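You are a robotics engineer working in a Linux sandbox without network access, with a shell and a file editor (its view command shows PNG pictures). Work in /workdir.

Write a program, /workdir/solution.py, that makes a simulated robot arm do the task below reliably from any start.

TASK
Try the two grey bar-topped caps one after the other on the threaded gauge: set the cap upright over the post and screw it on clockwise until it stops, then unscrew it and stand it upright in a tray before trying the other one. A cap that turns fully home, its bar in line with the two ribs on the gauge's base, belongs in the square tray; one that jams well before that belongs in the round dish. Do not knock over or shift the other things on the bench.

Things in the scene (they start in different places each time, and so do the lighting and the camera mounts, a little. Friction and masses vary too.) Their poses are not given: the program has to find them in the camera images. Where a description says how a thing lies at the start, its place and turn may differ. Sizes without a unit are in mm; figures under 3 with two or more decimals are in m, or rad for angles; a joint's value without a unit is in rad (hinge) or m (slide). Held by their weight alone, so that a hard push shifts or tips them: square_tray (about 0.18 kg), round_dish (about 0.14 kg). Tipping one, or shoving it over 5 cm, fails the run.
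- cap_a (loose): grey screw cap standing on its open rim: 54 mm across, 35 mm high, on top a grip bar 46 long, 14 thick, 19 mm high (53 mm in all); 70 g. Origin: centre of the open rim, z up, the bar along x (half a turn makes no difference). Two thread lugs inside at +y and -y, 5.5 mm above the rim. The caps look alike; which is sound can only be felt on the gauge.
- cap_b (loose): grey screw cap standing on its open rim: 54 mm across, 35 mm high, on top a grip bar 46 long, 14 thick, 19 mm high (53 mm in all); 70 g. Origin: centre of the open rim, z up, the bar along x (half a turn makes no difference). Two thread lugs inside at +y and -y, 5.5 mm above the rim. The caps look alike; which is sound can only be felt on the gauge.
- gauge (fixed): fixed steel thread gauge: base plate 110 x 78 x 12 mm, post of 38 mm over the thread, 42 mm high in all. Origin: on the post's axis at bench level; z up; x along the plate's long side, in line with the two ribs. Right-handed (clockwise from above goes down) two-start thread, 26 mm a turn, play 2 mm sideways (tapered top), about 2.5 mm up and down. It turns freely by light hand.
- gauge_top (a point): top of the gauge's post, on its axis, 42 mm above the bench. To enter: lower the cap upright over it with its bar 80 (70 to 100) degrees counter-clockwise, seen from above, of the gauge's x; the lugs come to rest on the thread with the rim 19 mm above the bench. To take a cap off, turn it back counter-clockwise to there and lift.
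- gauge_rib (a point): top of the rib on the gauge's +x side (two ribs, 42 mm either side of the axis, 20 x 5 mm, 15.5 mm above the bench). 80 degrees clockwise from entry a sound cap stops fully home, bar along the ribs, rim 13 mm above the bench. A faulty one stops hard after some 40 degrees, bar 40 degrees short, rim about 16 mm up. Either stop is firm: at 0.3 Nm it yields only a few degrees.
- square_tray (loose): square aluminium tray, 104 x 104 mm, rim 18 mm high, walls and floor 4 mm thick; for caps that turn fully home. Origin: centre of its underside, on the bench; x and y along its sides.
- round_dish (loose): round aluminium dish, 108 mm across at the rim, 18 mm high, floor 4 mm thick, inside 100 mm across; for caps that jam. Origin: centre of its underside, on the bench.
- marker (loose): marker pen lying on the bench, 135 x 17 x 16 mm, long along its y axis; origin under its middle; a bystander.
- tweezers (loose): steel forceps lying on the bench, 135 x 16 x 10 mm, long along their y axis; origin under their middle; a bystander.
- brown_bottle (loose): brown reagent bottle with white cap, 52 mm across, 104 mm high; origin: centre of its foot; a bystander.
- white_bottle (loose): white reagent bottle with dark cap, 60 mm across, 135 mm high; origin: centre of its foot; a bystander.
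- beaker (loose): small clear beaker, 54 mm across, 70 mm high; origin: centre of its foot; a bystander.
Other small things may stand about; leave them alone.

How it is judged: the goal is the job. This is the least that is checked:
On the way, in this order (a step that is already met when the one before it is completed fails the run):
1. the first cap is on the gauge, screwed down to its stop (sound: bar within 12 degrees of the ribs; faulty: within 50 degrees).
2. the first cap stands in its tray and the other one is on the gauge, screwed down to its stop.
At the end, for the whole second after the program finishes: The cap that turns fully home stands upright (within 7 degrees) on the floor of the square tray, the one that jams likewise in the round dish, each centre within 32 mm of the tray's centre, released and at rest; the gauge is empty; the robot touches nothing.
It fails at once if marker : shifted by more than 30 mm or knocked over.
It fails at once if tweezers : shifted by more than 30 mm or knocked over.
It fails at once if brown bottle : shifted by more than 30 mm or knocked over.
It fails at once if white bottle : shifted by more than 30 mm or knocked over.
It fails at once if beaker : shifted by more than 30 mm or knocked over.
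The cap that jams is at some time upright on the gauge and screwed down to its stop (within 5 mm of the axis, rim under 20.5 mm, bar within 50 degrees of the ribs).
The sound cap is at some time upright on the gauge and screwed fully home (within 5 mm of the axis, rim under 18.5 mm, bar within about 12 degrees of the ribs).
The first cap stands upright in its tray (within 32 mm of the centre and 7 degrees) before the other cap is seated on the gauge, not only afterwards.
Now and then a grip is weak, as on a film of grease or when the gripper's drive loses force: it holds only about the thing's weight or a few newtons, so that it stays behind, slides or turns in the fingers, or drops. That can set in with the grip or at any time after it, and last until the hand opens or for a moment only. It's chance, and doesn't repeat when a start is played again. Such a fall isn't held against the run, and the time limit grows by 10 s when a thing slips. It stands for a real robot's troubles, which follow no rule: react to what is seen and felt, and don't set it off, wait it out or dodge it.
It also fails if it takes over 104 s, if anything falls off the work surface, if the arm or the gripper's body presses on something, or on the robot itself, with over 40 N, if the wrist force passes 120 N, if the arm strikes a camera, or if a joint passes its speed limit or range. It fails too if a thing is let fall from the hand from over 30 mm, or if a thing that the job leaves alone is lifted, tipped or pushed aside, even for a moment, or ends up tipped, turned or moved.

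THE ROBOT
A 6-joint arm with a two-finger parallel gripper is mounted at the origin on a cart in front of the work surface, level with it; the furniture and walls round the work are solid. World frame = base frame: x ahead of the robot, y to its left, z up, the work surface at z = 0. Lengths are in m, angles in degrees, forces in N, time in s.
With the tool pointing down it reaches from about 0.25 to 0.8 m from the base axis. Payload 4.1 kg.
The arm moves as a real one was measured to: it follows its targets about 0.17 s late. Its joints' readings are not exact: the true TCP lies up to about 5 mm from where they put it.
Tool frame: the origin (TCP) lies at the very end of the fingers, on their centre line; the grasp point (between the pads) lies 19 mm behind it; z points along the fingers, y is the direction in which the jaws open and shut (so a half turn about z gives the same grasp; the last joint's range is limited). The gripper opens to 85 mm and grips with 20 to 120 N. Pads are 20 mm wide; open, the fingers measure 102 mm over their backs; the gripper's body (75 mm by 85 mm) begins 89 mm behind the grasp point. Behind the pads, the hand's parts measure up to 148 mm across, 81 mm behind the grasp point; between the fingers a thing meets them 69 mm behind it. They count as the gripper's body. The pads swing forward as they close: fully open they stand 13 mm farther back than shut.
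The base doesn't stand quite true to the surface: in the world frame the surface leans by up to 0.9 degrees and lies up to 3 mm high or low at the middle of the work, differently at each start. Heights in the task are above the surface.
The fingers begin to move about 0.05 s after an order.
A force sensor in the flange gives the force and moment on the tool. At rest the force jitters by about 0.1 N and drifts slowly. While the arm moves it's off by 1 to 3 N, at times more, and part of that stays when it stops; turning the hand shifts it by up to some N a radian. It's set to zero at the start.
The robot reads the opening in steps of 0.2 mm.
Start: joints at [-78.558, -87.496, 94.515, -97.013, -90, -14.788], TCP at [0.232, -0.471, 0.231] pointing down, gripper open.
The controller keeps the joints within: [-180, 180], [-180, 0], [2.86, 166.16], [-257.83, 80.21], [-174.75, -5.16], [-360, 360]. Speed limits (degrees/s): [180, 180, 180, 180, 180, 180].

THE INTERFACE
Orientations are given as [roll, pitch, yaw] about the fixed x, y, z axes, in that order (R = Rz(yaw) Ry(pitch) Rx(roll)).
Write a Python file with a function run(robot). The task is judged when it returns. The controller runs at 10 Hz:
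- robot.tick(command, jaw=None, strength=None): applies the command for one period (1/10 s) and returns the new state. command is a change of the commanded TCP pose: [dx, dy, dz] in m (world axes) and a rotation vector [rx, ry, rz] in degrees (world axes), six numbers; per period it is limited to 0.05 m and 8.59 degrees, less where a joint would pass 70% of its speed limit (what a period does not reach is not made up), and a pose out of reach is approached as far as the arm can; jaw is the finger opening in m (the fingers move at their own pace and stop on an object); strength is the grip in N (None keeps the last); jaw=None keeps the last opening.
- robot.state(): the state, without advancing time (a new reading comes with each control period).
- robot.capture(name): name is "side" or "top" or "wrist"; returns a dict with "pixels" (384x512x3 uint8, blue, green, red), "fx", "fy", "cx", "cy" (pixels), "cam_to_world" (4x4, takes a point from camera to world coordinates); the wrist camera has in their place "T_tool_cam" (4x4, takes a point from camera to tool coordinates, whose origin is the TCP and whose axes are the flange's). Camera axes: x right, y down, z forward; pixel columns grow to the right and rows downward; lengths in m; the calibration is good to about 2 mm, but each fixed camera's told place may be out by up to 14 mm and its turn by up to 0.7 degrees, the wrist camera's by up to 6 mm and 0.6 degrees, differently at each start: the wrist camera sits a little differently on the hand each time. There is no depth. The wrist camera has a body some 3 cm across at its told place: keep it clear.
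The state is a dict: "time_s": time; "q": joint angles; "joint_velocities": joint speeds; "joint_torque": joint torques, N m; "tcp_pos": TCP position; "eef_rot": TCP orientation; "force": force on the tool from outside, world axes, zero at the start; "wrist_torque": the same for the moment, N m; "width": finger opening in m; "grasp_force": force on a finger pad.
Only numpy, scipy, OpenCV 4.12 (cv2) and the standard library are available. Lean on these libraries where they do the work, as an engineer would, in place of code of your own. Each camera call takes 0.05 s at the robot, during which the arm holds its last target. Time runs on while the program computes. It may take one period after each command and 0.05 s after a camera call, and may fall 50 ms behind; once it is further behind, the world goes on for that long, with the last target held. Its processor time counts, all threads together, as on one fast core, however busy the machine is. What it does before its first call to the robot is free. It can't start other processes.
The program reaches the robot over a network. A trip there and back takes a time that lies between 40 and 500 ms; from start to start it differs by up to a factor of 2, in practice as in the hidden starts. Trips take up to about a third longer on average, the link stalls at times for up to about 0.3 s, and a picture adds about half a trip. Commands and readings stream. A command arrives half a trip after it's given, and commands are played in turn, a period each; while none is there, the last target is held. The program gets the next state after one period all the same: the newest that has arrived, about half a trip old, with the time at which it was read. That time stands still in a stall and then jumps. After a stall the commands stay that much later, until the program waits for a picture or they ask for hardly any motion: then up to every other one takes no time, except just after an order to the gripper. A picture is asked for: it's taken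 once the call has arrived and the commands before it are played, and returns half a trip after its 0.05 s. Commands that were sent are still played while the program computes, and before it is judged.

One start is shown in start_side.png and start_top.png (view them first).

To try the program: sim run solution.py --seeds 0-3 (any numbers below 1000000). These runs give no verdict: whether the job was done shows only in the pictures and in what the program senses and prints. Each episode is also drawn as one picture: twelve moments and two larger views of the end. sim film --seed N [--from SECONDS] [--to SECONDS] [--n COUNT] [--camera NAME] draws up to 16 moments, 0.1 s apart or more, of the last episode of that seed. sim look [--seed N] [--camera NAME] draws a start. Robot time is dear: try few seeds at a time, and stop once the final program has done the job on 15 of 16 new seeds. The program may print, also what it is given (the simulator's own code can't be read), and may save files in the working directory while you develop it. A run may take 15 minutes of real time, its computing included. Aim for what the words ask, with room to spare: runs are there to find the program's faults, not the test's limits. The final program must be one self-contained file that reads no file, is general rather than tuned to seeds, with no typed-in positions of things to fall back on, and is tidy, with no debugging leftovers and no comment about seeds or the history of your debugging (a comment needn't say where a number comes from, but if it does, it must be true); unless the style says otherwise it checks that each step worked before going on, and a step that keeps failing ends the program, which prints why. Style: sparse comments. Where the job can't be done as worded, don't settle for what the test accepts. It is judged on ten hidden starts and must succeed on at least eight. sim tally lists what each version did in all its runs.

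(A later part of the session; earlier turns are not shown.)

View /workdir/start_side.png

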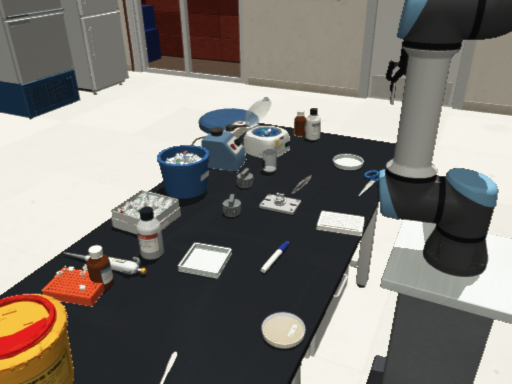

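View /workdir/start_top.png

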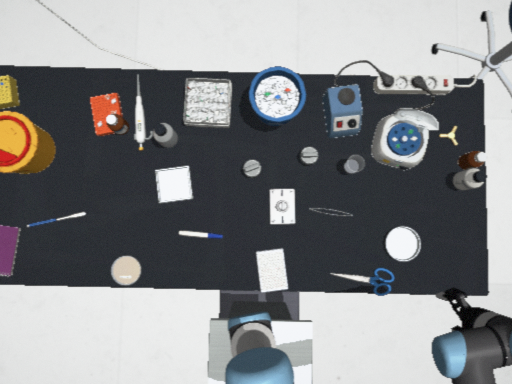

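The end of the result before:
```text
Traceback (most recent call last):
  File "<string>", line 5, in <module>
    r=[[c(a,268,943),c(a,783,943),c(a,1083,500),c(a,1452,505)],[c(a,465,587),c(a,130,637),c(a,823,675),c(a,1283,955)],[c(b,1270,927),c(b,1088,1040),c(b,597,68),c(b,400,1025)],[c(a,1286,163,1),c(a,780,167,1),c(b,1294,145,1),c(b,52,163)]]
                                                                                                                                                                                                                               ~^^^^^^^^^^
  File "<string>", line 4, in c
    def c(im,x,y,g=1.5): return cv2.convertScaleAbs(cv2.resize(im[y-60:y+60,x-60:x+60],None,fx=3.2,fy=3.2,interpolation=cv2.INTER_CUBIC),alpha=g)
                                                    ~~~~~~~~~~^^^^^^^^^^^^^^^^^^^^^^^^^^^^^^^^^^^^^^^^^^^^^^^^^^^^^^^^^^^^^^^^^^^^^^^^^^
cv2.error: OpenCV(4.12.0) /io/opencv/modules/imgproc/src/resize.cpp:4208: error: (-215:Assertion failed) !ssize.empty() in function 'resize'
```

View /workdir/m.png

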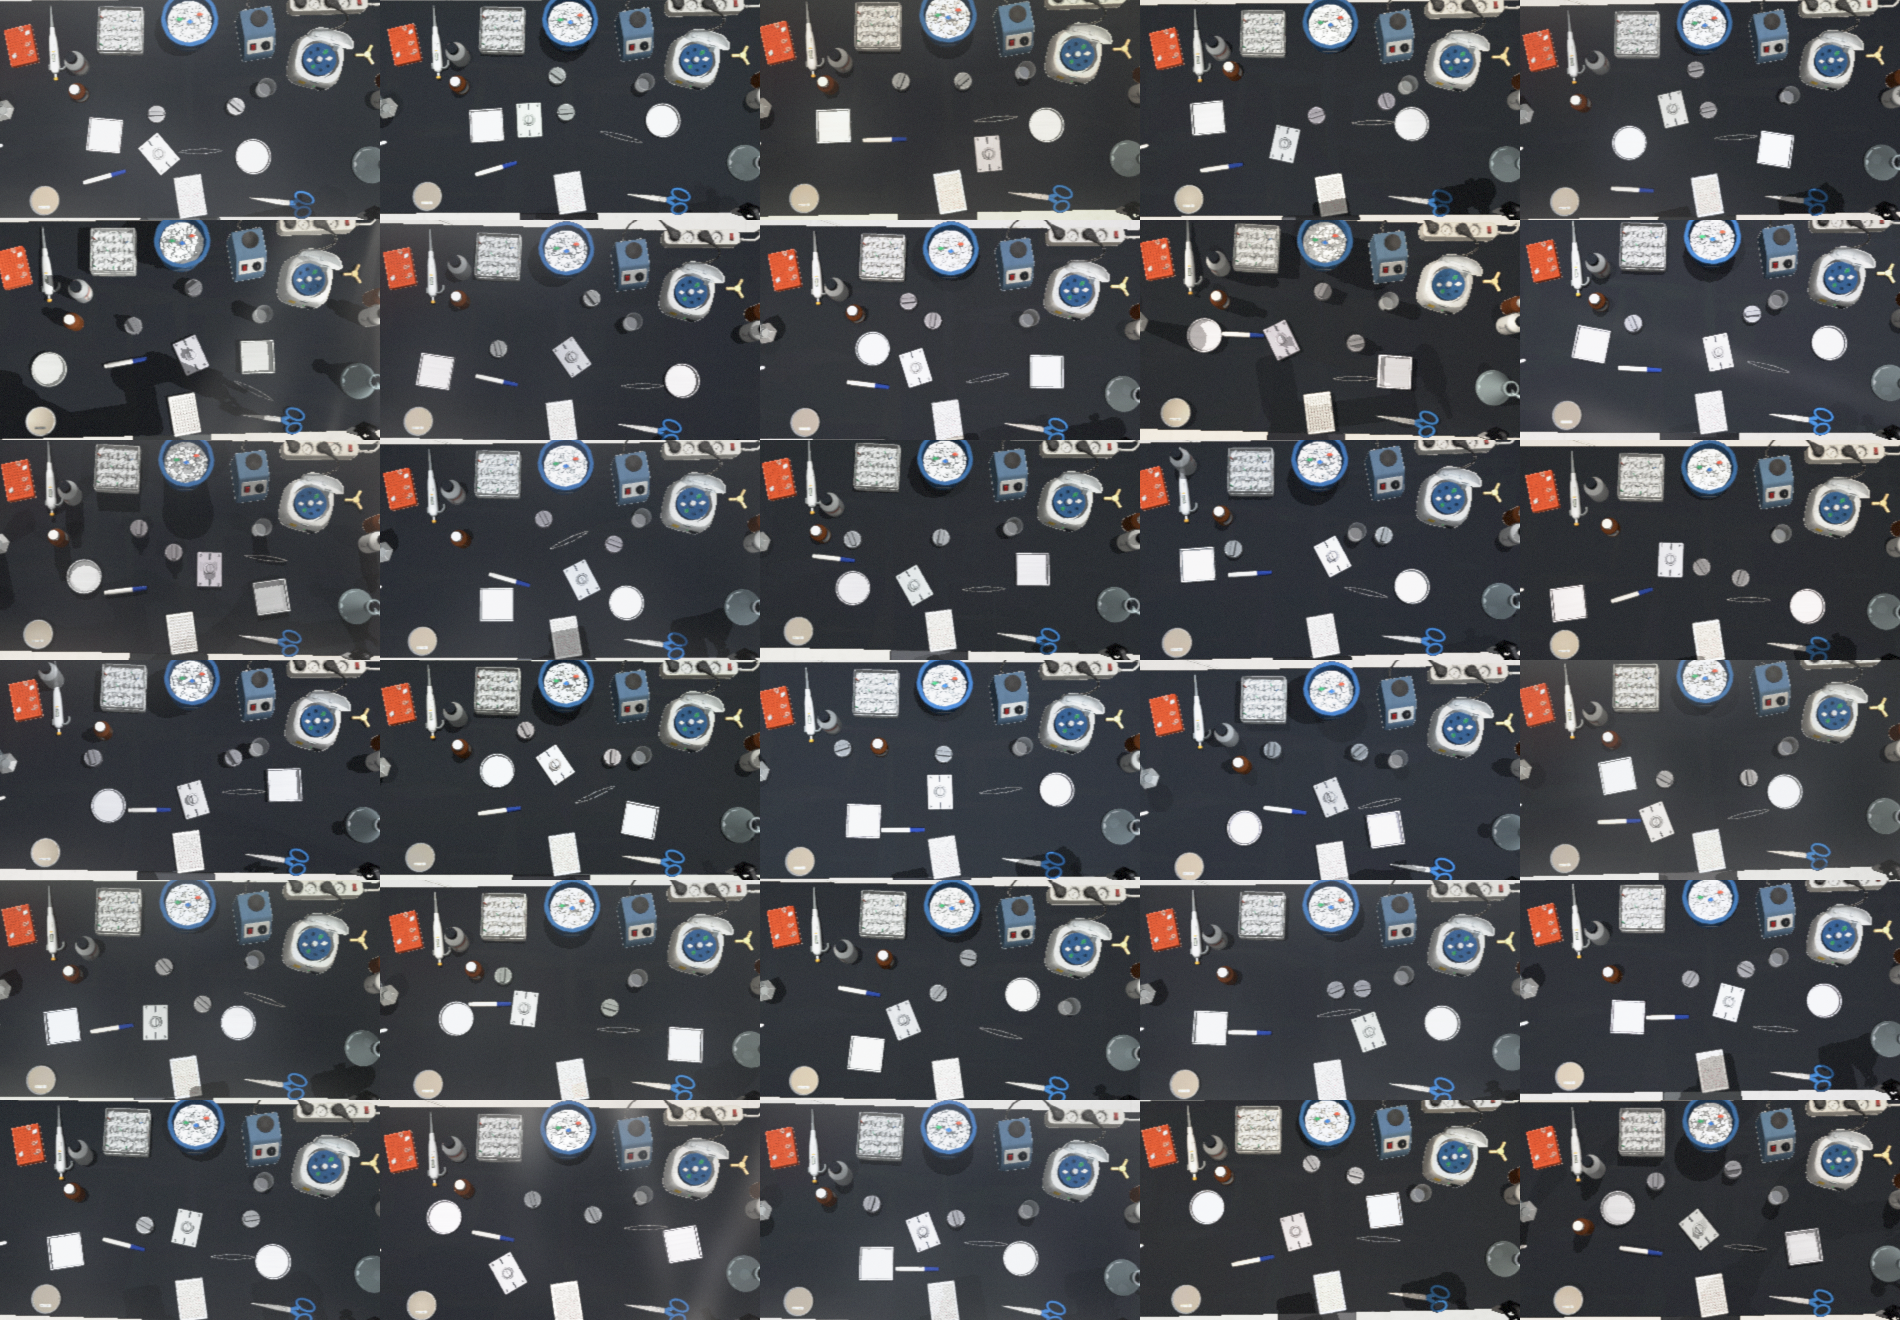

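```bash
cd /workdir; python3 -c "
import cv2,numpy as np
a=cv2.imread('m0.png');b=cv2.imread('m1.png')
def c(im,x,y,g=1.5): return cv2.convertScaleAbs(cv2.resize(im[y-60:y+60,x-60:x+60],None,fx=3.2,fy=3.2,interpolation=cv2.INTER_CUBIC),alpha=g)
r=[[c(a,268,943),c(a,783,943),c(a,1083,500),c(a,1452,505)],[c(a,465,587),c(a,130,637),c(a,823,675),c(a,1283,955)],[c(b,1270,927),c(b,1088,1040),c(b,597,68),c(b,400,1025)],[c(a,1286,163,1),c(a,780,167,1),c(b,1294,145,1),c(b,62,163)]]
cv2.imwrite('m.png',np.vstack([np.hstack(x) for x in r]))"
```

View /workdir/m.png

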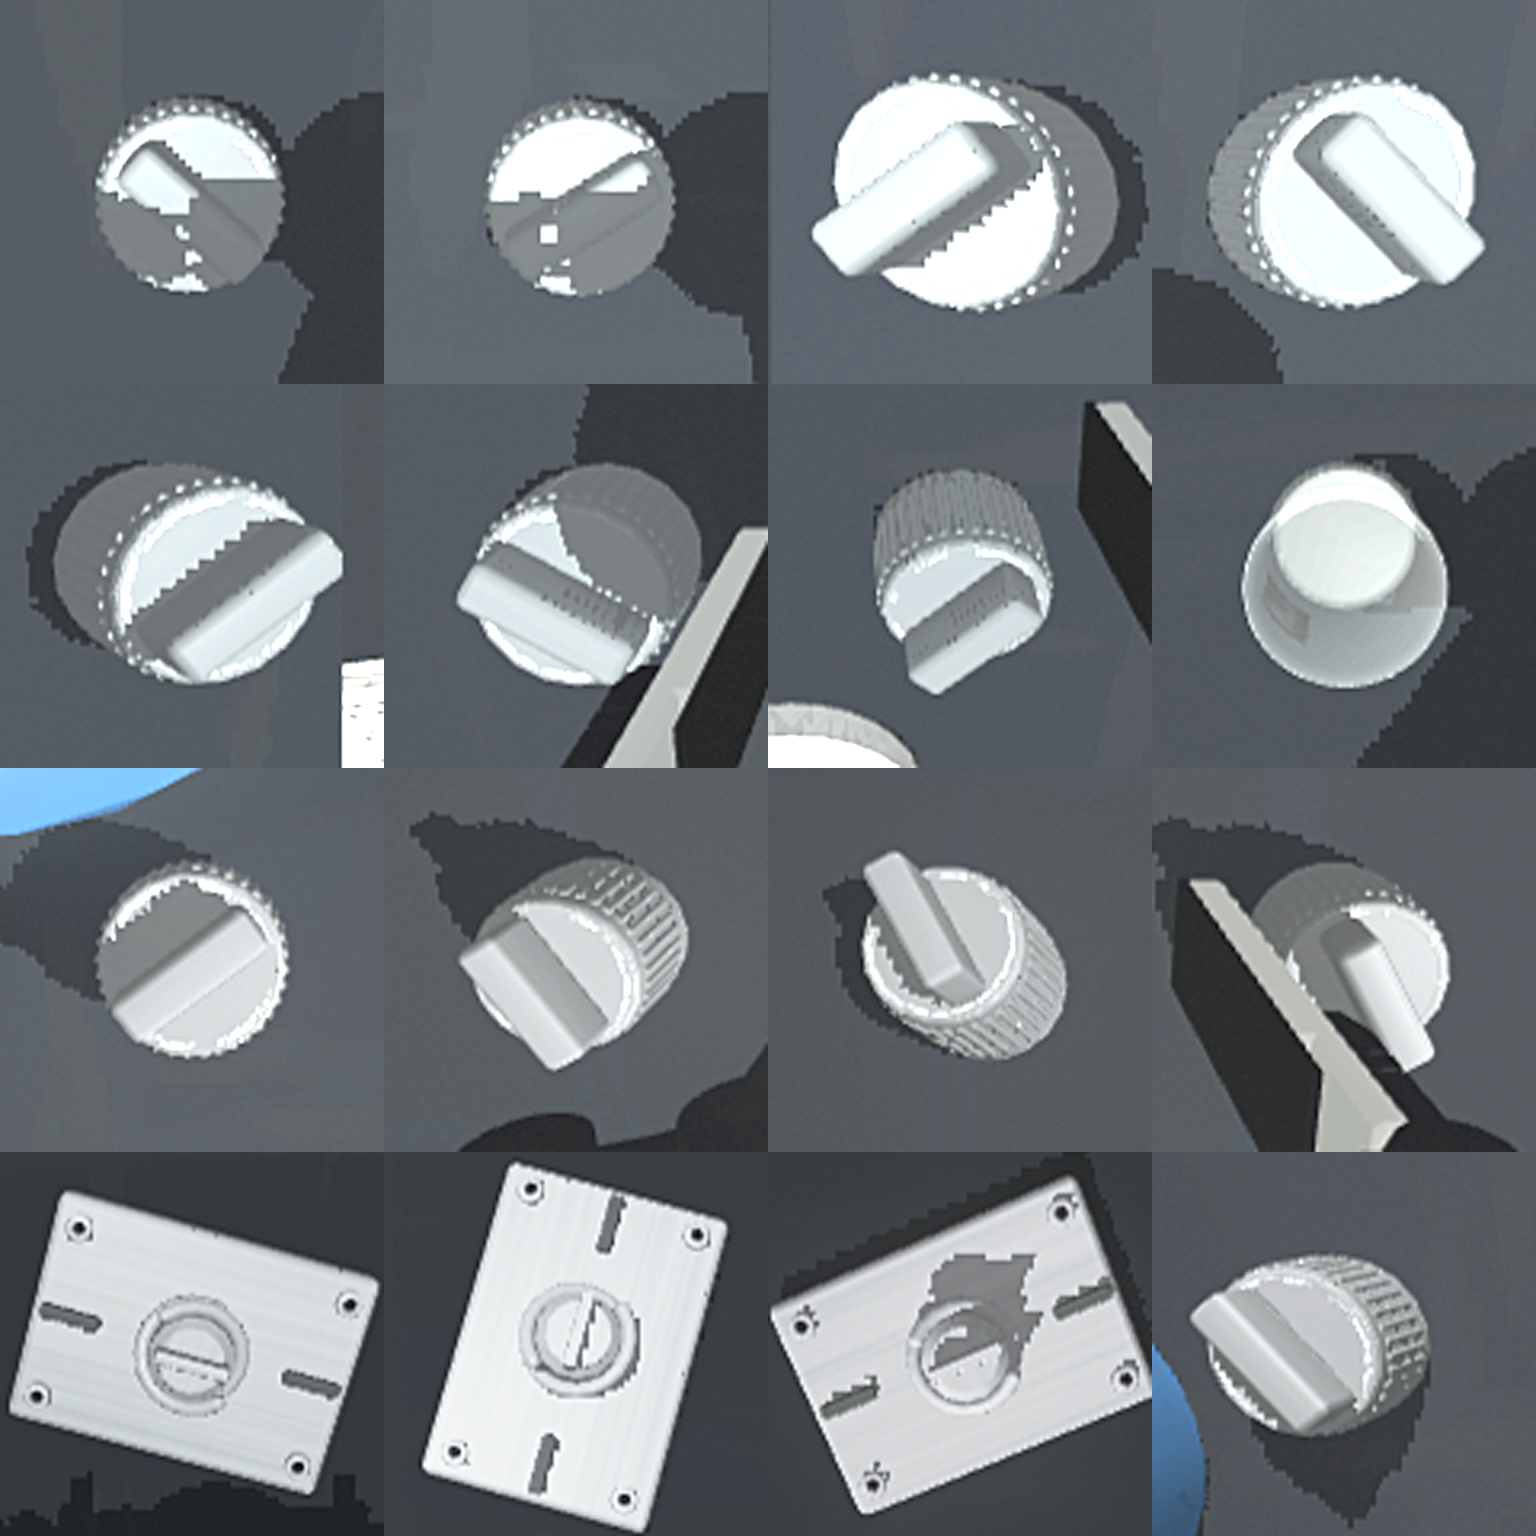

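```bash
cd /workdir; cat > vis.py <<'E'
"""Try two screw caps on the thread gauge and sort them by where they stop."""
import cv2
import numpy as np
from scipy import ndimage
from scipy.optimize import least_squares
from scipy.spatial.transform import Rotation

cv2.setNumThreads(1)

CAP_RADIUS, CAP_TOP, BAR_TOP, BAR_LENGTH, BAR_THICK = 0.027, 0.035, 0.053, 0.046, 0.014
POST_TOP, ENTRY_RIM, TRAY_FLOOR = 0.042, 0.019, 0.004
ENTRY_ANGLE, LEAD = 80.0, 0.026 / 360


class Failure(Exception):
    """A step that did not work."""


# ---------------------------------------------------------------- geometry

def frame(position, rotation):
    matrix = np.eye(4)
    matrix[:3, :3], matrix[:3, 3] = rotation.as_matrix(), position
    return matrix


def spin(yaw):
    c, s = np.cos(np.radians(yaw)), np.sin(np.radians(yaw))
    return np.array([[c, -s, 0], [s, c, 0], [0, 0, 1]])


def placed(points, pose):
    """Object points in the world; a pose is (x, y, z, yaw)."""
    return points @ spin(pose[3]).T + pose[:3]


def nearest_half_turn(yaw, near):
    return near + (yaw - near + 90) % 180 - 90


class Prism:
    """An upright convex solid, given by points and outward normals round its section."""

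    def __init__(self, points, normals, bottom, top):
        self.points = np.c_[points, np.zeros(len(points))]
        self.normals = np.c_[normals, np.zeros(len(points))]
        self.bottom, self.top = bottom, top

    @classmethod
    def round(cls, radius, bottom, top):
        angles = np.linspace(0, 2 * np.pi, 72, endpoint=False)
        normals = np.c_[np.cos(angles), np.sin(angles)]
        return cls(radius * normals, normals, bottom, top)

    @classmethod
    def box(cls, length, width, bottom, top):
        half, points, normals = np.array([length, width]) / 2, [], []
        for normal in np.array([[1, 0], [0, 1], [-1, 0], [0, -1]]):
            along = normal[::-1] * half
            for share in np.linspace(-0.85, 0.85, max(4, int(np.abs(along).sum() / 0.002))):
                points.append(normal * half + share * along)
                normals.append(normal)
        return cls(np.array(points), np.array(normals), bottom, top)

    def at(self, height):
        return self.points + [0, 0, height]

    def facing(self, view, pose):
        eye = (view.camera[:3, 3] - pose[:3]) @ spin(pose[3])
        return np.sum((eye - self.points) * self.normals, axis=1) > 0

    def silhouette(self, view, pose):
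        return np.where(self.facing(view, pose)[:, None], self.at(self.bottom), self.at(self.top))


CAP = Prism.round(CAP_RADIUS, 0.001, 0.032)
BAR = Prism.box(BAR_LENGTH, BAR_THICK - 0.001, CAP_TOP, BAR_TOP - 0.001)
PLATE = Prism.box(0.110, 0.078, 0.001, 0.011)
TRAY = Prism.box(0.104, 0.104, 0.0, 0.018)
DISH = Prism.round(0.054, 0.003, 0.018)


# ------------------------------------------------------------------ vision

def sample(image, pixels):
    flat = pixels.reshape(-1, pixels.shape[-2], 2).astype(np.float32)
    values = cv2.remap(image, flat, None, cv2.INTER_LINEAR, borderMode=cv2.BORDER_REPLICATE)
    return values.reshape(pixels.shape[:-1] + image.shape[2:])


class View:
    """A picture and where it was taken from: hand (world from tool) times mount (tool from camera)."""

    def __init__(self, shot, mount, hand=None, jaw=None):
        self.colour = shot["pixels"]
        self.grey = cv2.cvtColor(self.colour, cv2.COLOR_BGR2GRAY).astype(np.float32)
        self.focal, self.centre = np.array([shot["fx"], shot["fy"]]), np.array([shot["cx"], shot["cy"]])
        self.mount, self.hand = mount, np.eye(4) if hand is None else hand
        shade = cv2.GaussianBlur(np.log(self.grey + 5), (0, 0), 0.8)
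        self.slope = np.dstack(np.gradient(shade)[::-1])
        self.clear = np.zeros(self.grey.shape, np.float32)
        self.clear[4:-4, 4:-4] = 1
        if jaw is not None:
            self.hide_fingers(jaw)

    @property
    def camera(self):
        return self.hand @ self.mount

    def project(self, points, camera=None):
        camera = self.camera if camera is None else camera
        local = (points - camera[:3, 3]) @ camera[:3, :3]
        return local[..., :2] / np.maximum(local[..., 2:], 0.01) * self.focal + self.centre

    def hide(self, pixels):
        cv2.fillConvexPoly(self.clear, cv2.convexHull(np.round(pixels).astype(np.int32)), 0)

    def hide_fingers(self, jaw):
        tip = -0.013 * (jaw / 0.085) ** 2 + 0.003
        for side in (1, -1):
            for stages in (((tip, 0.014, 0.011), (tip - 0.04, 0.016, 0.018)),
                           ((tip - 0.035, 0.02, 0.03), (-0.1, 0.03, 0.06))):
                corners = [[x, side * (jaw / 2 + y), z] for z, wide, thick in stages
                           for x in (wide, -wide) for y in (-0.004, thick)]
                self.hide(self.project(np.array(corners), self.mount))
        self.clear[-40:] = 0

    def edges(self, points, normals, pose):
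        """Pixels of edge points and the outward unit normals of the edges in the picture."""
        pixels = self.project(placed(points, pose))
        along = self.project(placed(points + 0.001 * np.cross([0, 0, 1], normals), pose)) - pixels
        across = along[:, ::-1] * [-1, 1]
        return pixels, across / np.linalg.norm(across, axis=1, keepdims=True)

    def off_bench(self, position, contrast):
        """0 on the dark bench round a position, in light or shade, rising to 1 on brighter things."""
        around = np.mgrid[-0.09:0.09:30j, -0.09:0.09:30j, 0:0:1j].reshape(3, -1).T + position[:3]
        pixels = self.project(around)
        levels = sample(self.grey, pixels)[sample(self.clear, pixels) > 0.5]
        levels = levels[levels < 1.5 * np.median(self.grey)]
        bench = np.percentile(levels, 65) if len(levels) > 20 else np.median(self.grey)
        return np.clip((self.grey - bench - 2) / contrast, 0, 1).astype(np.float32)


def outline(view, shape, pose):
    """The silhouette points of a shape that the view shows, with their normals."""
    points = shape.silhouette(view, pose)
    pixels = view.project(placed(points, pose))
    shown = sample(view.clear, pixels) > 0.99
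    if shape is CAP:
        bar = view.project(placed(np.r_[BAR.at(BAR.bottom), BAR.at(BAR_TOP)], pose))
        hull = cv2.convexHull(bar.astype(np.float32))
        shown &= np.array([cv2.pointPolygonTest(hull, tuple(p), True) < -2 for p in pixels])
    return points[shown], shape.normals[shown]


def shifts(reach, step):
    span = np.arange(-reach, reach + step / 2, step)
    return np.stack(np.meshgrid(span, span, [0.0]), axis=-1).reshape(-1, 3)


def search(view, shape, pose, reach, contrast):
    """Slide a shape over the bench to where its outline best parts bright from dark."""
    points = shape.silhouette(view, pose)[::2]
    _, across = view.edges(points, shape.normals[::2], pose)
    moves = shifts(reach, 0.002)
    pixels = view.project(placed(points, pose) + moves[:, None])
    bright = view.off_bench(pose, contrast)
    step = sample(bright, pixels - 2 * across) - sample(bright, pixels + 2 * across)
    scores = np.mean(step * sample(view.clear, pixels), axis=1)
    best = np.argmax(scores)
    return pose + np.r_[moves[best], 0], scores[best]


def measure(view, shape, pose, reach, contrast):
    """Outline points, the pixels at which the picture has their edges, and the edge normals."""
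    points, normals = outline(view, shape, pose)
    if len(points) < 12:
        raise Failure("the thing looked for is out of sight")
    pixels, across = view.edges(points, normals, pose)
    offsets = np.arange(-reach - 1, reach + 1.01, 0.25)
    profile = sample(view.off_bench(pose, contrast), pixels[:, None] + offsets[:, None] * across[:, None])
    drop = ndimage.gaussian_filter1d(profile, 3, axis=1, order=1, mode="nearest") * -7.5
    best = np.argmax(drop * (1 - 0.3 * (offsets / (reach + 1)) ** 2), axis=1)
    found = (drop[np.arange(len(best)), best] > 0.25) & (np.abs(offsets[best]) <= reach)
    return points[found], (pixels + offsets[best, None] * across)[found], across[found]


def fit(views, shape, pose, spread, contrast, mount_spread=None):
    """Fit a pose, and if asked the camera's mount, to a shape's outline in several views.

    Returns the pose, the mount and the share of the outline that agrees with them."""
    prior = np.r_[spread, [] if mount_spread is None else mount_spread]
    mount = views[0].mount.copy()

    def unpack(x):
        change = x * prior
        if mount_spread is None:
            return pose + change, mount
        return pose + change[:4], mount @ frame(change[4:7], Rotation.from_rotvec(change[7:], degrees=True))

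    def misses(x):
        trial, trial_mount = unpack(x)
        return np.concatenate([
            np.sum((view.project(placed(points, trial), view.hand @ trial_mount) - pixels) * across, axis=1)
            for view, (points, pixels, across) in zip(views, seen)])

    x = np.zeros(len(prior))
    for reach in (4, 2):
        seen = [measure(view, shape, unpack(x)[0], reach, contrast) for view in views]
        x = least_squares(lambda x: np.r_[misses(x), 0.3 * x], x, loss="soft_l1", f_scale=0.5, max_nfev=12).x
    total = sum(len(outline(view, shape, unpack(x)[0])[0]) for view in views)
    return *unpack(x), np.sum(np.abs(misses(x)) < 1.2) / max(total, 1)


def edge_strength(view, pixels, across):
    """How well the picture's edges lie across the given normals, whatever their contrast."""
    slope = sample(view.slope, pixels)
    normal = np.sum(slope * across, axis=-1) ** 2
    whole = np.sum(slope ** 2, axis=-1)
    return (2 * normal - whole) / (whole + 0.015 ** 2) * sample(view.clear, pixels)


def bar_direction(views, pose):
    """Yaw of the bar on a cap at the given place, and how clearly the bar is seen."""
    yaws = np.arange(0, 180, 3.0)
    scores = np.zeros(len(yaws))
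    for view in views:
        for i, yaw in enumerate(yaws):
            trial = np.r_[pose[:3], yaw]
            foot = BAR.facing(view, trial)
            points = np.r_[BAR.at(BAR.top), BAR.at(BAR.bottom)[foot]]
            pixels, across = view.edges(points, np.r_[BAR.normals, BAR.normals[foot]], trial)
            scores[i] += edge_strength(view, pixels, across).mean() / len(views)
    scores = ndimage.gaussian_filter1d(scores, 1, mode="wrap")
    return yaws[np.argmax(scores)], scores.max() - np.median(scores)
E
cat > t2.py <<'E'
from vis import *
import pickle,glob,time
np.set_printoptions(precision=2,suppress=True,linewidth=150)
def mk(v,mount):
    s=v['s']; return View(v,mount,frame(s['tcp_pos'],Rotation.from_euler('xyz',s['eef_rot'],degrees=True)),s['width'])
K=np.array([1e3,1e3,1e3,1])
for f,yaw in zip(sorted(glob.glob('d/w_*')),(-16,24)):
    o=pickle.load(open(f,'rb')); m0=np.array(o['v'][0]['T_tool_cam']); mount=m0.copy()
    V=[mk(v,mount) for v in o['v']]
    B=o['B'];g=B[np.argmin(abs(B[:,2]-110)+abs(B[:,3]-80))][:2]
    p=np.r_[g,0,yaw]
    # per view
    seen=[]
    for v in V[:6]:
        q,sc=search(v,PLATE,p,.03,40); q,_,ag=fit([v],PLATE,q,[.01,.01,.005,5],40); print(q*K,sc,ag); seen.append(measure(v,PLATE,q,2,40))
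    def cal(idx,lean):
        def un(x): return p+x[:4]/K, m0@frame(x[4:7]/1e3,Rotation.from_rotvec(x[7:10],degrees=True))
        def res(x):
            q,m=un(x);L=Rotation.from_rotvec([x[10],x[11],0],degrees=True).as_matrix();G=Rotation.from_rotvec([x[12],x[13],0],degrees=True).as_matrix();r=[]
            for i in idx:
                H=V[i].hand.copy();H[:3,:3]=L@H[:3,:3]
                r.append(np.sum((V[i].project(placed(seen[i][0]@G.T,q),H@m)-seen[i][1])*seen[i][2],1))
            return np.concatenate(r)
        pr=np.array([30,30,4,5,3,3,3,.3,.3,.3,lean,lean,.5,.5])
        x=least_squares(lambda x:np.r_[res(x),.5*x/pr],np.zeros(14),loss='soft_l1',f_scale=.5).x
        print(idx,un(x)[0]*K,x[4:],'rms %.2f'%res(x).std()); return un(x)
    for idx in ([0,1,2],[0,1,3],[0,2,3],[0,1,4,3],[0,2,3,5]): cal(idx,1e-3)
    cal(range(6),.2)
    q,m=cal(range(6),1e-3); mount[:]=m
    for v in V: 
        try:
            r,_,ag=fit([v],PLATE,q,[.01,.01,.005,5],40); print('  g',(r-q)*K,ag)
        except Failure: pass
    for c in B[np.argsort(abs(B[:,2]-54)+abs(B[:,3]-53))][:4]:
        print('cand',c)
        for i,v in enumerate(V):
            pc=np.r_[c[:2]+q[:2]-g,q[2],0]
            if len(outline(v,CAP,pc)[0])<45: continue
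            t=time.time()
            r,sc=search(v,CAP,pc,.016,12); r[3],b=bar_direction([v],r)
            try: r,_,ag=fit([v],CAP,r,[.01,.01,.001,1e-3],12)
            except Failure: continue
            r[3],b=bar_direction([v],r)
            print('   ',i,r*K,'sc %.2f ag %.2f bar %.2f t %.3f'%(sc,ag,b,time.time()-t))
E
python3 t2.py
```

```text
[508.04  70.46   6.02 -15.7 ] 0.98634005 1.0
[502.77  65.28   5.89 -15.66] 0.9741055 1.0
[508.06  60.95   6.84 -15.77] 0.99362355 1.0
[512.13  65.69   6.63 -15.86] 0.84207296 1.0
[508.47  60.87   6.22 -15.84] 0.83913976 1.0
[503.54  65.13   6.36 -15.72] 0.80238897 1.0
[0, 1, 2] [508.07  65.59   4.56 -15.9 ] [-1.43 -4.99  0.95  0.02  0.18  0.23 -0.    0.    0.39 -0.46] rms 0.22
[0, 1, 3] [508.49  65.78   3.02 -15.83] [-0.97  0.04  2.8   0.83  0.07  0.08 -0.    0.    0.16 -0.44] rms 0.22
[0, 2, 3] [508.04  65.66   4.09 -15.77] [-3.81 -1.25  1.52  0.61  0.57  0.1   0.    0.    0.16 -0.03] rms 0.20
[0, 1, 4, 3] [507.78  65.65   5.8  -15.98] [-4.58 -2.24 -0.34  0.4   0.67  0.38  0.    0.    1.81 -0.35] rms 0.26
[0, 2, 3, 5] [507.94  65.73   4.14 -15.77] [-3.4  -2.32  1.29  0.44  0.51  0.1   0.    0.    0.25  0.12] rms 0.21
range(0, 6) [507.75  66.15   5.88 -15.78] [-2.8  -2.28 -0.46  0.39  0.4   0.12  0.16  0.07  1.57 -0.11] rms 0.25
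range(0, 6) [507.92  65.76   5.84 -15.82] [-2.6  -2.24 -0.41  0.39  0.36  0.15  0.    0.    1.35 -0.13] rms 0.26
  g [ 0.25 -0.11 -0.23  0.04] 1.0
  g [-0.42 -0.29  1.19 -0.01] 1.0
  g [-0.03 -0.02  0.35 -0.03] 1.0
  g [-0.19  0.07  0.12 -0.08] 1.0
  g [-0.02 -0.94 -1.46 -0.07] 1.0
  g [-0.03 -0.03 -0.26  0.01] 1.0
  g [-2.89  0.44 -3.39  0.01] 1.0204081632653061
  g [ 0.55 -4.22 -6.39 -0.25] 1.0
  g [-3.77  2.18 -3.27  0.14] 1.0
cand [ 0.56 -0.06 55.15 53.74  0.8 ]
    1 [558.68 -62.33   7.81  48.  ] sc 0.97 ag 0.96 bar 0.73 t 0.026
    2 [559.16 -62.52   6.3   48.  ] sc 0.92 ag 1.00 bar 0.67 t 0.025
    5 [558.51 -61.76   7.89  48.  ] sc 0.79 ag 0.94 bar 0.78 t 0.025
    6 [557.32 -62.37   7.74  51.  ] sc 0.94 ag 1.00 bar 0.54 t 0.025
    10 [555.47 -61.54   5.97  48.  ] sc 0.87 ag 0.94 bar 0.56 t 0.023
cand [ 0.57  0.24 57.24 52.77  0.78]
    0 [563.45 232.34   6.98 123.  ] sc 0.91 ag 0.98 bar 0.60 t 0.025
    1 [562.88 231.05   9.09 123.  ] sc 0.92 ag 0.98 bar 0.56 t 0.025
    3 [563.31 231.28   8.7  123.  ] sc 0.86 ag 0.98 bar 0.45 t 0.027
    5 [562.74 231.79   8.28 123.  ] sc 0.87 ag 0.94 bar 0.65 t 0.025
    7 [564.99 231.16  10.68 123.  ] sc 0.97 ag 0.98 bar 0.44 t 0.023
    9 [566.72 232.17  10.35 123.  ] sc 0.74 ag 0.96 bar 0.70 t 0.025
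cand [ 0.65 -0.27 60.81 55.15  0.81]
    8 [ 639.14 -264.79   23.88  138.  ] sc 0.46 ag 0.45 bar 0.08 t 0.025
cand [ 0.73  0.47 62.72 60.01  0.78]
[492.97 -55.17   5.4   23.3 ] 0.9388587 1.0
[488.98 -57.08   4.84  23.14] 0.96138316 1.0
[492.01 -59.26   5.28  23.12] 0.9848662 1.0
[493.89 -57.33   5.57  23.29] 0.7727454 1.0
[492.88 -58.16   5.17  23.04] 0.8408899 1.0
[491.04 -56.9    4.8   23.12] 0.8788987 1.0
[0, 1, 2] [492.53 -57.32   1.02  23.  ] [ 0.42 -2.13  3.88  0.15 -0.03  0.21 -0.    0.   -0.18 -0.19] rms 0.21
[0, 1, 3] [492.78 -57.21   0.11  23.15] [-0.45  0.66  4.98  0.6   0.08  0.1   0.    0.   -0.8  -0.04] rms 0.19
[0, 2, 3] [492.5  -57.23   3.24  23.23] [-2.27  0.35  1.83  0.44  0.41  0.08  0.    0.   -0.69 -0.15] rms 0.18
[0, 1, 4, 3] [492.46 -57.5    1.8   23.22] [-4.09  1.    3.04  0.63  0.69  0.11 -0.    0.   -0.41 -0.45] rms 0.20
[0, 2, 3, 5] [492.55 -57.18   3.08  23.19] [-1.38  0.6   1.86  0.48  0.27  0.07  0.   -0.   -1.28 -0.28] rms 0.18
range(0, 6) [492.98 -56.81   2.24  23.21] [-1.75 -0.2   2.54  0.4   0.33  0.01  0.15 -0.17 -0.68 -0.3 ] rms 0.26
range(0, 6) [492.55 -57.21   1.9   23.21] [-1.76 -0.17  2.84  0.42  0.32  0.02  0.   -0.   -0.84 -0.2 ] rms 0.28
  g [ 0.05 -0.06  0.05  0.1 ] 1.0
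  g [-0.52 -0.19  0.8  -0.1 ] 1.0
  g [-0.2   0.11  0.46 -0.1 ] 1.0
  g [-0.25  0.12  0.38  0.1 ] 1.0
  g [ 0.32 -0.3  -0.39 -0.16] 1.0
  g [ 0.04  0.37 -0.48 -0.01] 1.0
  g [-3.14 -0.41  0.19 -0.04] 1.0
  g [-4.33 -1.3  -4.89 -0.22] 1.0
  g [-3.95  2.1  -3.61  0.97] 1.0
cand [ 0.69  0.26 62.31 50.97  0.76]
    6 [703.25 282.76  34.95 102.  ] sc 0.34 ag 0.46 bar 0.16 t 0.025
cand [ 0.59  0.1  54.56 37.57  0.74]
    1 [586.22 122.89   2.18  30.  ] sc 0.91 ag 1.00 bar 0.78 t 0.024
cand [ 0.61 -0.3  67.88 55.15  0.79]
    1 [ 622.24 -290.77   -0.58   81.  ] sc 0.54 ag 0.73 bar 0.07 t 0.024
    7 [ 611.72 -281.91   40.13   27.  ] sc 0.36 ag 0.43 bar 0.08 t 0.027
cand [ 0.7  -0.09 49.5  38.18  0.78]
    0 [705.7  -68.57   7.75 135.  ] sc 0.81 ag 0.98 bar 0.42 t 0.027
    2 [706.64 -68.78   5.91 129.  ] sc 0.65 ag 0.98 bar 0.50 t 0.025
    8 [705.95 -69.95   9.22 126.  ] sc 0.96 ag 0.98 bar 0.53 t 0.024
```

```bash
cd /workdir; python3 -c "
import pickle,glob,numpy as np
np.set_printoptions(precision=3,suppress=True,linewidth=170)
o=pickle.load(open(sorted(glob.glob('d/w_*'))[0],'rb'))
for c,s in o['log'][10:80]: print('%.2f'%s['time_s'],(s['tcp_pos']-c)*1e3,s['eef_rot'],s['force'],s['wrist_torque'],np.abs(s['joint_velocities']).max().round(2))
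"
```

```text
1.49 [-38.453 -78.138   5.875] [180.      0.008 -68.385] [ 1.076  0.187 -0.161] [ 0.024 -0.045 -0.005] 33.3
1.60 [-40.338 -82.189   6.191] [180.      0.004 -69.542] [ 0.608  0.212 -0.421] [-0.051  0.001 -0.004] 38.15
1.72 [-40.307 -82.497   6.206] [-179.998    0.003  -70.913] [ 1.541  0.57  -0.502] [-0.011 -0.029 -0.01 ] 42.11
1.80 [-44.494 -91.072   6.811] [180.      0.001 -71.925] [ 0.635 -0.932 -0.452] [-0.071 -0.028 -0.001] 46.47
1.91 [-44.482 -91.423   6.808] [-179.999   -0.     -73.337] [ 1.588 -1.225 -0.317] [-0.052 -0.027 -0.004] 51.88
2.02 [-42.543 -87.78    6.515] [-179.997   -0.001  -74.912] [ 2.414 -0.118 -0.91 ] [ 0.014 -0.073 -0.012] 53.63
2.12 [-44.26  -91.274   6.755] [-179.997   -0.005  -76.139] [ 0.965 -1.258  0.412] [-0.054 -0.038 -0.013] 56.42
2.21 [-45.106 -93.165   6.917] [-179.992   -0.009  -77.403] [ 0.184 -0.939 -0.121] [-0.039 -0.048 -0.   ] 58.82
2.32 [-42.79  -88.559   6.519] [-179.996   -0.002  -78.907] [ 1.978 -0.353  0.708] [-0.033 -0.085 -0.011] 59.5
2.42 [-41.151 -85.207   6.316] [-179.994   -0.004  -80.278] [ 2.79  -1.002 -0.255] [-0.021 -0.1   -0.013] 58.54
2.52 [-39.021 -80.793   6.01 ] [-179.995   -0.002  -81.614] [ 2.42  -1.397 -0.311] [-0.022 -0.118 -0.005] 56.2
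2.60 [-38.645 -79.867   5.971] [-179.995   -0.001  -82.687] [ 2.66  -1.998 -0.52 ] [-0.036 -0.112 -0.013] 53.5
2.72 [-33.398 -69.057   5.197] [-179.997    0.001  -84.108] [ 3.294  0.112 -1.169] [-0.007 -0.119 -0.004] 48.47
2.82 [-29.963 -61.891   4.696] [-179.997    0.002  -85.236] [ 3.734 -1.217 -0.016] [-0.003 -0.145 -0.012] 43.8
2.92 [-26.177 -53.992   4.117] [-179.999    0.001  -86.268] [ 4.289 -1.036 -0.551] [-0.002 -0.155 -0.014] 38.52
3.02 [-22.079 -45.435   3.468] [179.998   0.002 -87.188] [ 3.395 -2.84   0.351] [-0.015 -0.162 -0.014] 33.13
3.11 [-18.354 -37.687   2.867] [179.997   0.003 -87.924] [ 4.617 -0.841 -0.487] [-0.009 -0.16  -0.009] 28.38
3.22 [-13.102 -26.846   2.042] [179.996   0.003 -88.657] [ 3.951 -2.104  0.405] [-0.004 -0.167 -0.006] 22.4
3.32 [ -8.317 -17.05    1.29 ] [179.996   0.003 -89.188] [ 4.27  -2.367 -0.291] [-0.006 -0.168 -0.016] 16.95
3.42 [-4.246 -8.708  0.645] [179.996   0.003 -89.576] [ 3.747 -1.789 -0.38 ] [-0.005 -0.165 -0.008] 11.41
3.52 [-1.763 -3.562  0.302] [-179.999    0.001  -89.815] [ 3.939 -1.401 -0.552] [-0.005 -0.153 -0.009] 6.03
3.61 [-0.642 -1.293  0.085] [179.998   0.001 -89.924] [ 3.805 -1.973 -1.127] [-0.04  -0.158 -0.011] 2.52
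3.72 [-0.187 -0.36   0.008] [179.997   0.001 -89.975] [ 3.934 -2.014 -0.852] [-0.057 -0.141 -0.006] 0.86
3.82 [-0.059 -0.11  -0.002] [179.998  -0.    -89.993] [ 4.24  -2.123 -0.557] [-0.061 -0.151 -0.018] 0.35
3.92 [-0.014 -0.035 -0.004] [179.999  -0.    -89.997] [ 3.913 -2.259 -0.902] [-0.072 -0.149 -0.006] 0.17
4.02 [-0.012  0.001 -0.007] [179.997   0.    -89.998] [ 3.612 -2.199 -0.692] [-0.067 -0.142 -0.009] 0.1
4.37 [0.529 0.136 0.107] [179.999  -0.    -90.001] [ 3.953 -2.146 -0.63 ] [-0.073 -0.14  -0.007] 0.15
4.47 [2.082 0.525 0.467] [-179.999   -0.002  -89.99 ] [ 3.823 -2.23  -0.799] [-0.073 -0.151 -0.002] 0.41
4.54 [4.534 1.155 1.007] [-179.975   -0.026  -89.86 ] [ 3.868 -2.152 -0.314] [-0.071 -0.148 -0.013] 2.94
4.66 [7.27  1.835 1.598] [-179.818   -0.184  -88.97 ] [ 4.015 -2.24  -0.342] [-0.053 -0.156 -0.02 ] 11.77
4.76 [10.037  2.55   2.198] [-179.507   -0.508  -87.166] [ 4.326 -2.03  -0.745] [-0.04  -0.167 -0.015] 21.59
4.87 [12.333  3.139  2.711] [-178.987   -1.099  -84.015] [ 3.69  -1.698 -0.216] [-0.025 -0.118 -0.01 ] 32.99
4.97 [14.471  3.715  3.18 ] [-178.38    -1.881  -80.038] [ 3.245 -0.964  0.087] [ 0.021 -0.071 -0.005] 42.52
5.07 [16.242  4.185  3.595] [-177.703   -2.903  -75.138] [ 2.513 -0.92  -1.005] [ 0.059 -0.033 -0.   ] 51.87
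5.17 [17.563  4.537  3.906] [-177.031   -4.158  -69.446] [ 0.796 -1.446 -0.58 ] [ 0.091  0.048 -0.006] 59.95
5.27 [18.408  4.773  4.116] [-176.436   -5.627  -63.113] [ 0.876 -0.479 -0.448] [0.124 0.133 0.007] 66.74
5.35 [19.76   5.083  4.44 ] [-176.047   -6.983  -57.469] [-0.543  0.524  0.333] [0.128 0.221 0.008] 71.32
5.47 [18.558  4.833  4.198] [-175.726   -9.016  -49.195] [-2.829  0.703 -0.828] [0.162 0.342 0.018] 75.95
5.55 [18.896  4.892  4.29 ] [-175.69   -10.517  -43.167] [-3.397  0.868 -0.011] [0.16  0.42  0.026] 77.56
5.67 [16.655  4.294  3.82 ] [-175.908  -12.583  -34.783] [-3.756 -0.192 -0.756] [0.107 0.517 0.022] 77.44
5.77 [14.993  3.849  3.442] [-176.325  -14.241  -27.85 ] [-5.977 -0.976 -1.8  ] [0.079 0.65  0.025] 74.9
5.86 [13.378  3.427  3.093] [-176.85   -15.618  -21.87 ] [-6.609 -1.497 -1.906] [0.037 0.685 0.024] 70.3
5.97 [10.532  2.681  2.436] [-177.581  -17.019  -15.463] [-7.414 -2.093 -1.357] [-0.003  0.776  0.045] 62.74
6.06 [8.178 2.073 1.895] [-178.221  -17.988  -10.762] [-8.063 -2.281 -2.675] [-0.046  0.821  0.043] 54.38
6.17 [4.976 1.247 1.163] [-178.916  -18.872   -6.233] [-9.164 -3.149 -2.262] [-0.095  0.865  0.028] 41.76
6.27 [2.497 0.607 0.592] [-179.429  -19.438   -3.181] [-9.777 -3.864 -3.26 ] [-0.119  0.914  0.039] 28.77
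6.34 [1.279 0.285 0.309] [-179.695  -19.708   -1.676] [-9.223 -3.489 -3.015] [-0.119  0.905  0.042] 18.37
6.47 [0.33  0.051 0.107] [-179.917  -19.926   -0.454] [-9.87  -3.787 -2.65 ] [-0.131  0.911  0.04 ] 5.72
6.57 [0.101 0.007 0.032] [-179.972  -19.976   -0.149] [-9.698 -4.121 -3.134] [-0.139  0.908  0.042] 1.92
6.64 [0.044 0.006 0.018] [-179.988  -19.991   -0.062] [-9.466 -3.88  -2.653] [-0.125  0.9    0.038] 0.67
6.76 [0.011 0.    0.008] [-179.996  -19.998   -0.016] [-9.602 -3.598 -2.692] [-0.138  0.903  0.045] 0.13
6.86 [ 0.001 -0.006 -0.002] [-179.999  -19.998   -0.005] [-9.967 -3.589 -2.967] [-0.125  0.899  0.055] 0.16
7.22 [-0.524  0.128 -0.112] [180.    -20.001  -0.001] [-9.723 -3.531 -2.822] [-0.136  0.897  0.053] 0.24
7.33 [-2.077  0.529 -0.457] [179.997 -19.998   0.01 ] [-9.529 -3.436 -2.81 ] [-0.131  0.912  0.048] 1.05
7.42 [-4.431  1.168 -1.   ] [179.948 -19.947   0.3  ] [-9.977 -3.592 -3.381] [-0.141  0.928  0.039] 6.11
7.51 [-7.257  1.913 -1.632] [179.807 -19.812   1.103] [-9.868 -3.208 -3.182] [-0.129  0.915  0.055] 14.44
7.62 [-9.67   2.567 -2.152] [179.403 -19.403   3.448] [-10.594  -3.871  -3.968] [-0.162  0.933  0.051] 28.2
7.72 [-12.05    3.177  -2.671] [178.875 -18.811   6.664] [-11.479  -4.377  -3.8  ] [-0.197  0.951  0.056] 39.73
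7.83 [-14.111   3.715  -3.116] [178.229 -17.978  10.936] [-11.644  -5.176  -3.36 ] [-0.241  0.94   0.064] 49.98
7.92 [-15.796   4.136  -3.481] [177.532 -16.9    16.136] [-12.163  -5.88   -2.976] [-0.324  0.918  0.075] 58.6
8.03 [-16.595   4.337  -3.631] [176.811 -15.469  22.634] [-12.323  -7.771  -3.178] [-0.354  0.874  0.067] 65.35
8.12 [-17.821   4.624  -3.873] [176.297 -14.067  28.67 ] [-13.326  -8.241  -2.397] [-0.402  0.847  0.104] 69.14
8.22 [-18.634   4.847  -4.03 ] [175.922 -12.527  35.058] [-13.496  -9.195  -2.346] [-0.449  0.809  0.122] 71.42
8.32 [-17.92    4.603  -3.852] [175.715 -10.605  42.835] [-12.78  -12.865  -1.57 ] [-0.549  0.741  0.134] 71.58
8.42 [-17.753   4.535  -3.814] [175.751  -8.951  49.466] [-13.093 -12.705  -1.688] [-0.568  0.694  0.145] 69.78
8.53 [-16.078   4.085  -3.451] [176.039  -7.053  57.147] [-12.723 -13.438  -2.347] [-0.616  0.606  0.149] 66.08
8.62 [-14.487   3.667  -3.118] [176.505  -5.427  63.905] [-12.014 -16.045  -2.113] [-0.624  0.549  0.165] 61.06
8.72 [-12.946   3.278  -2.801] [177.053  -4.094  69.67 ] [-10.855 -16.396  -0.641] [-0.644  0.463  0.184] 55.38
8.82 [-10.197   2.58   -2.217] [177.774  -2.761  75.736] [-10.643 -16.64   -1.862] [-0.637  0.393  0.185] 45.62
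8.93 [-7.753  1.97  -1.71 ] [178.42   -1.802  80.366] [-10.39 -17.73  -0.14] [-0.634  0.361  0.196] 38.17
```

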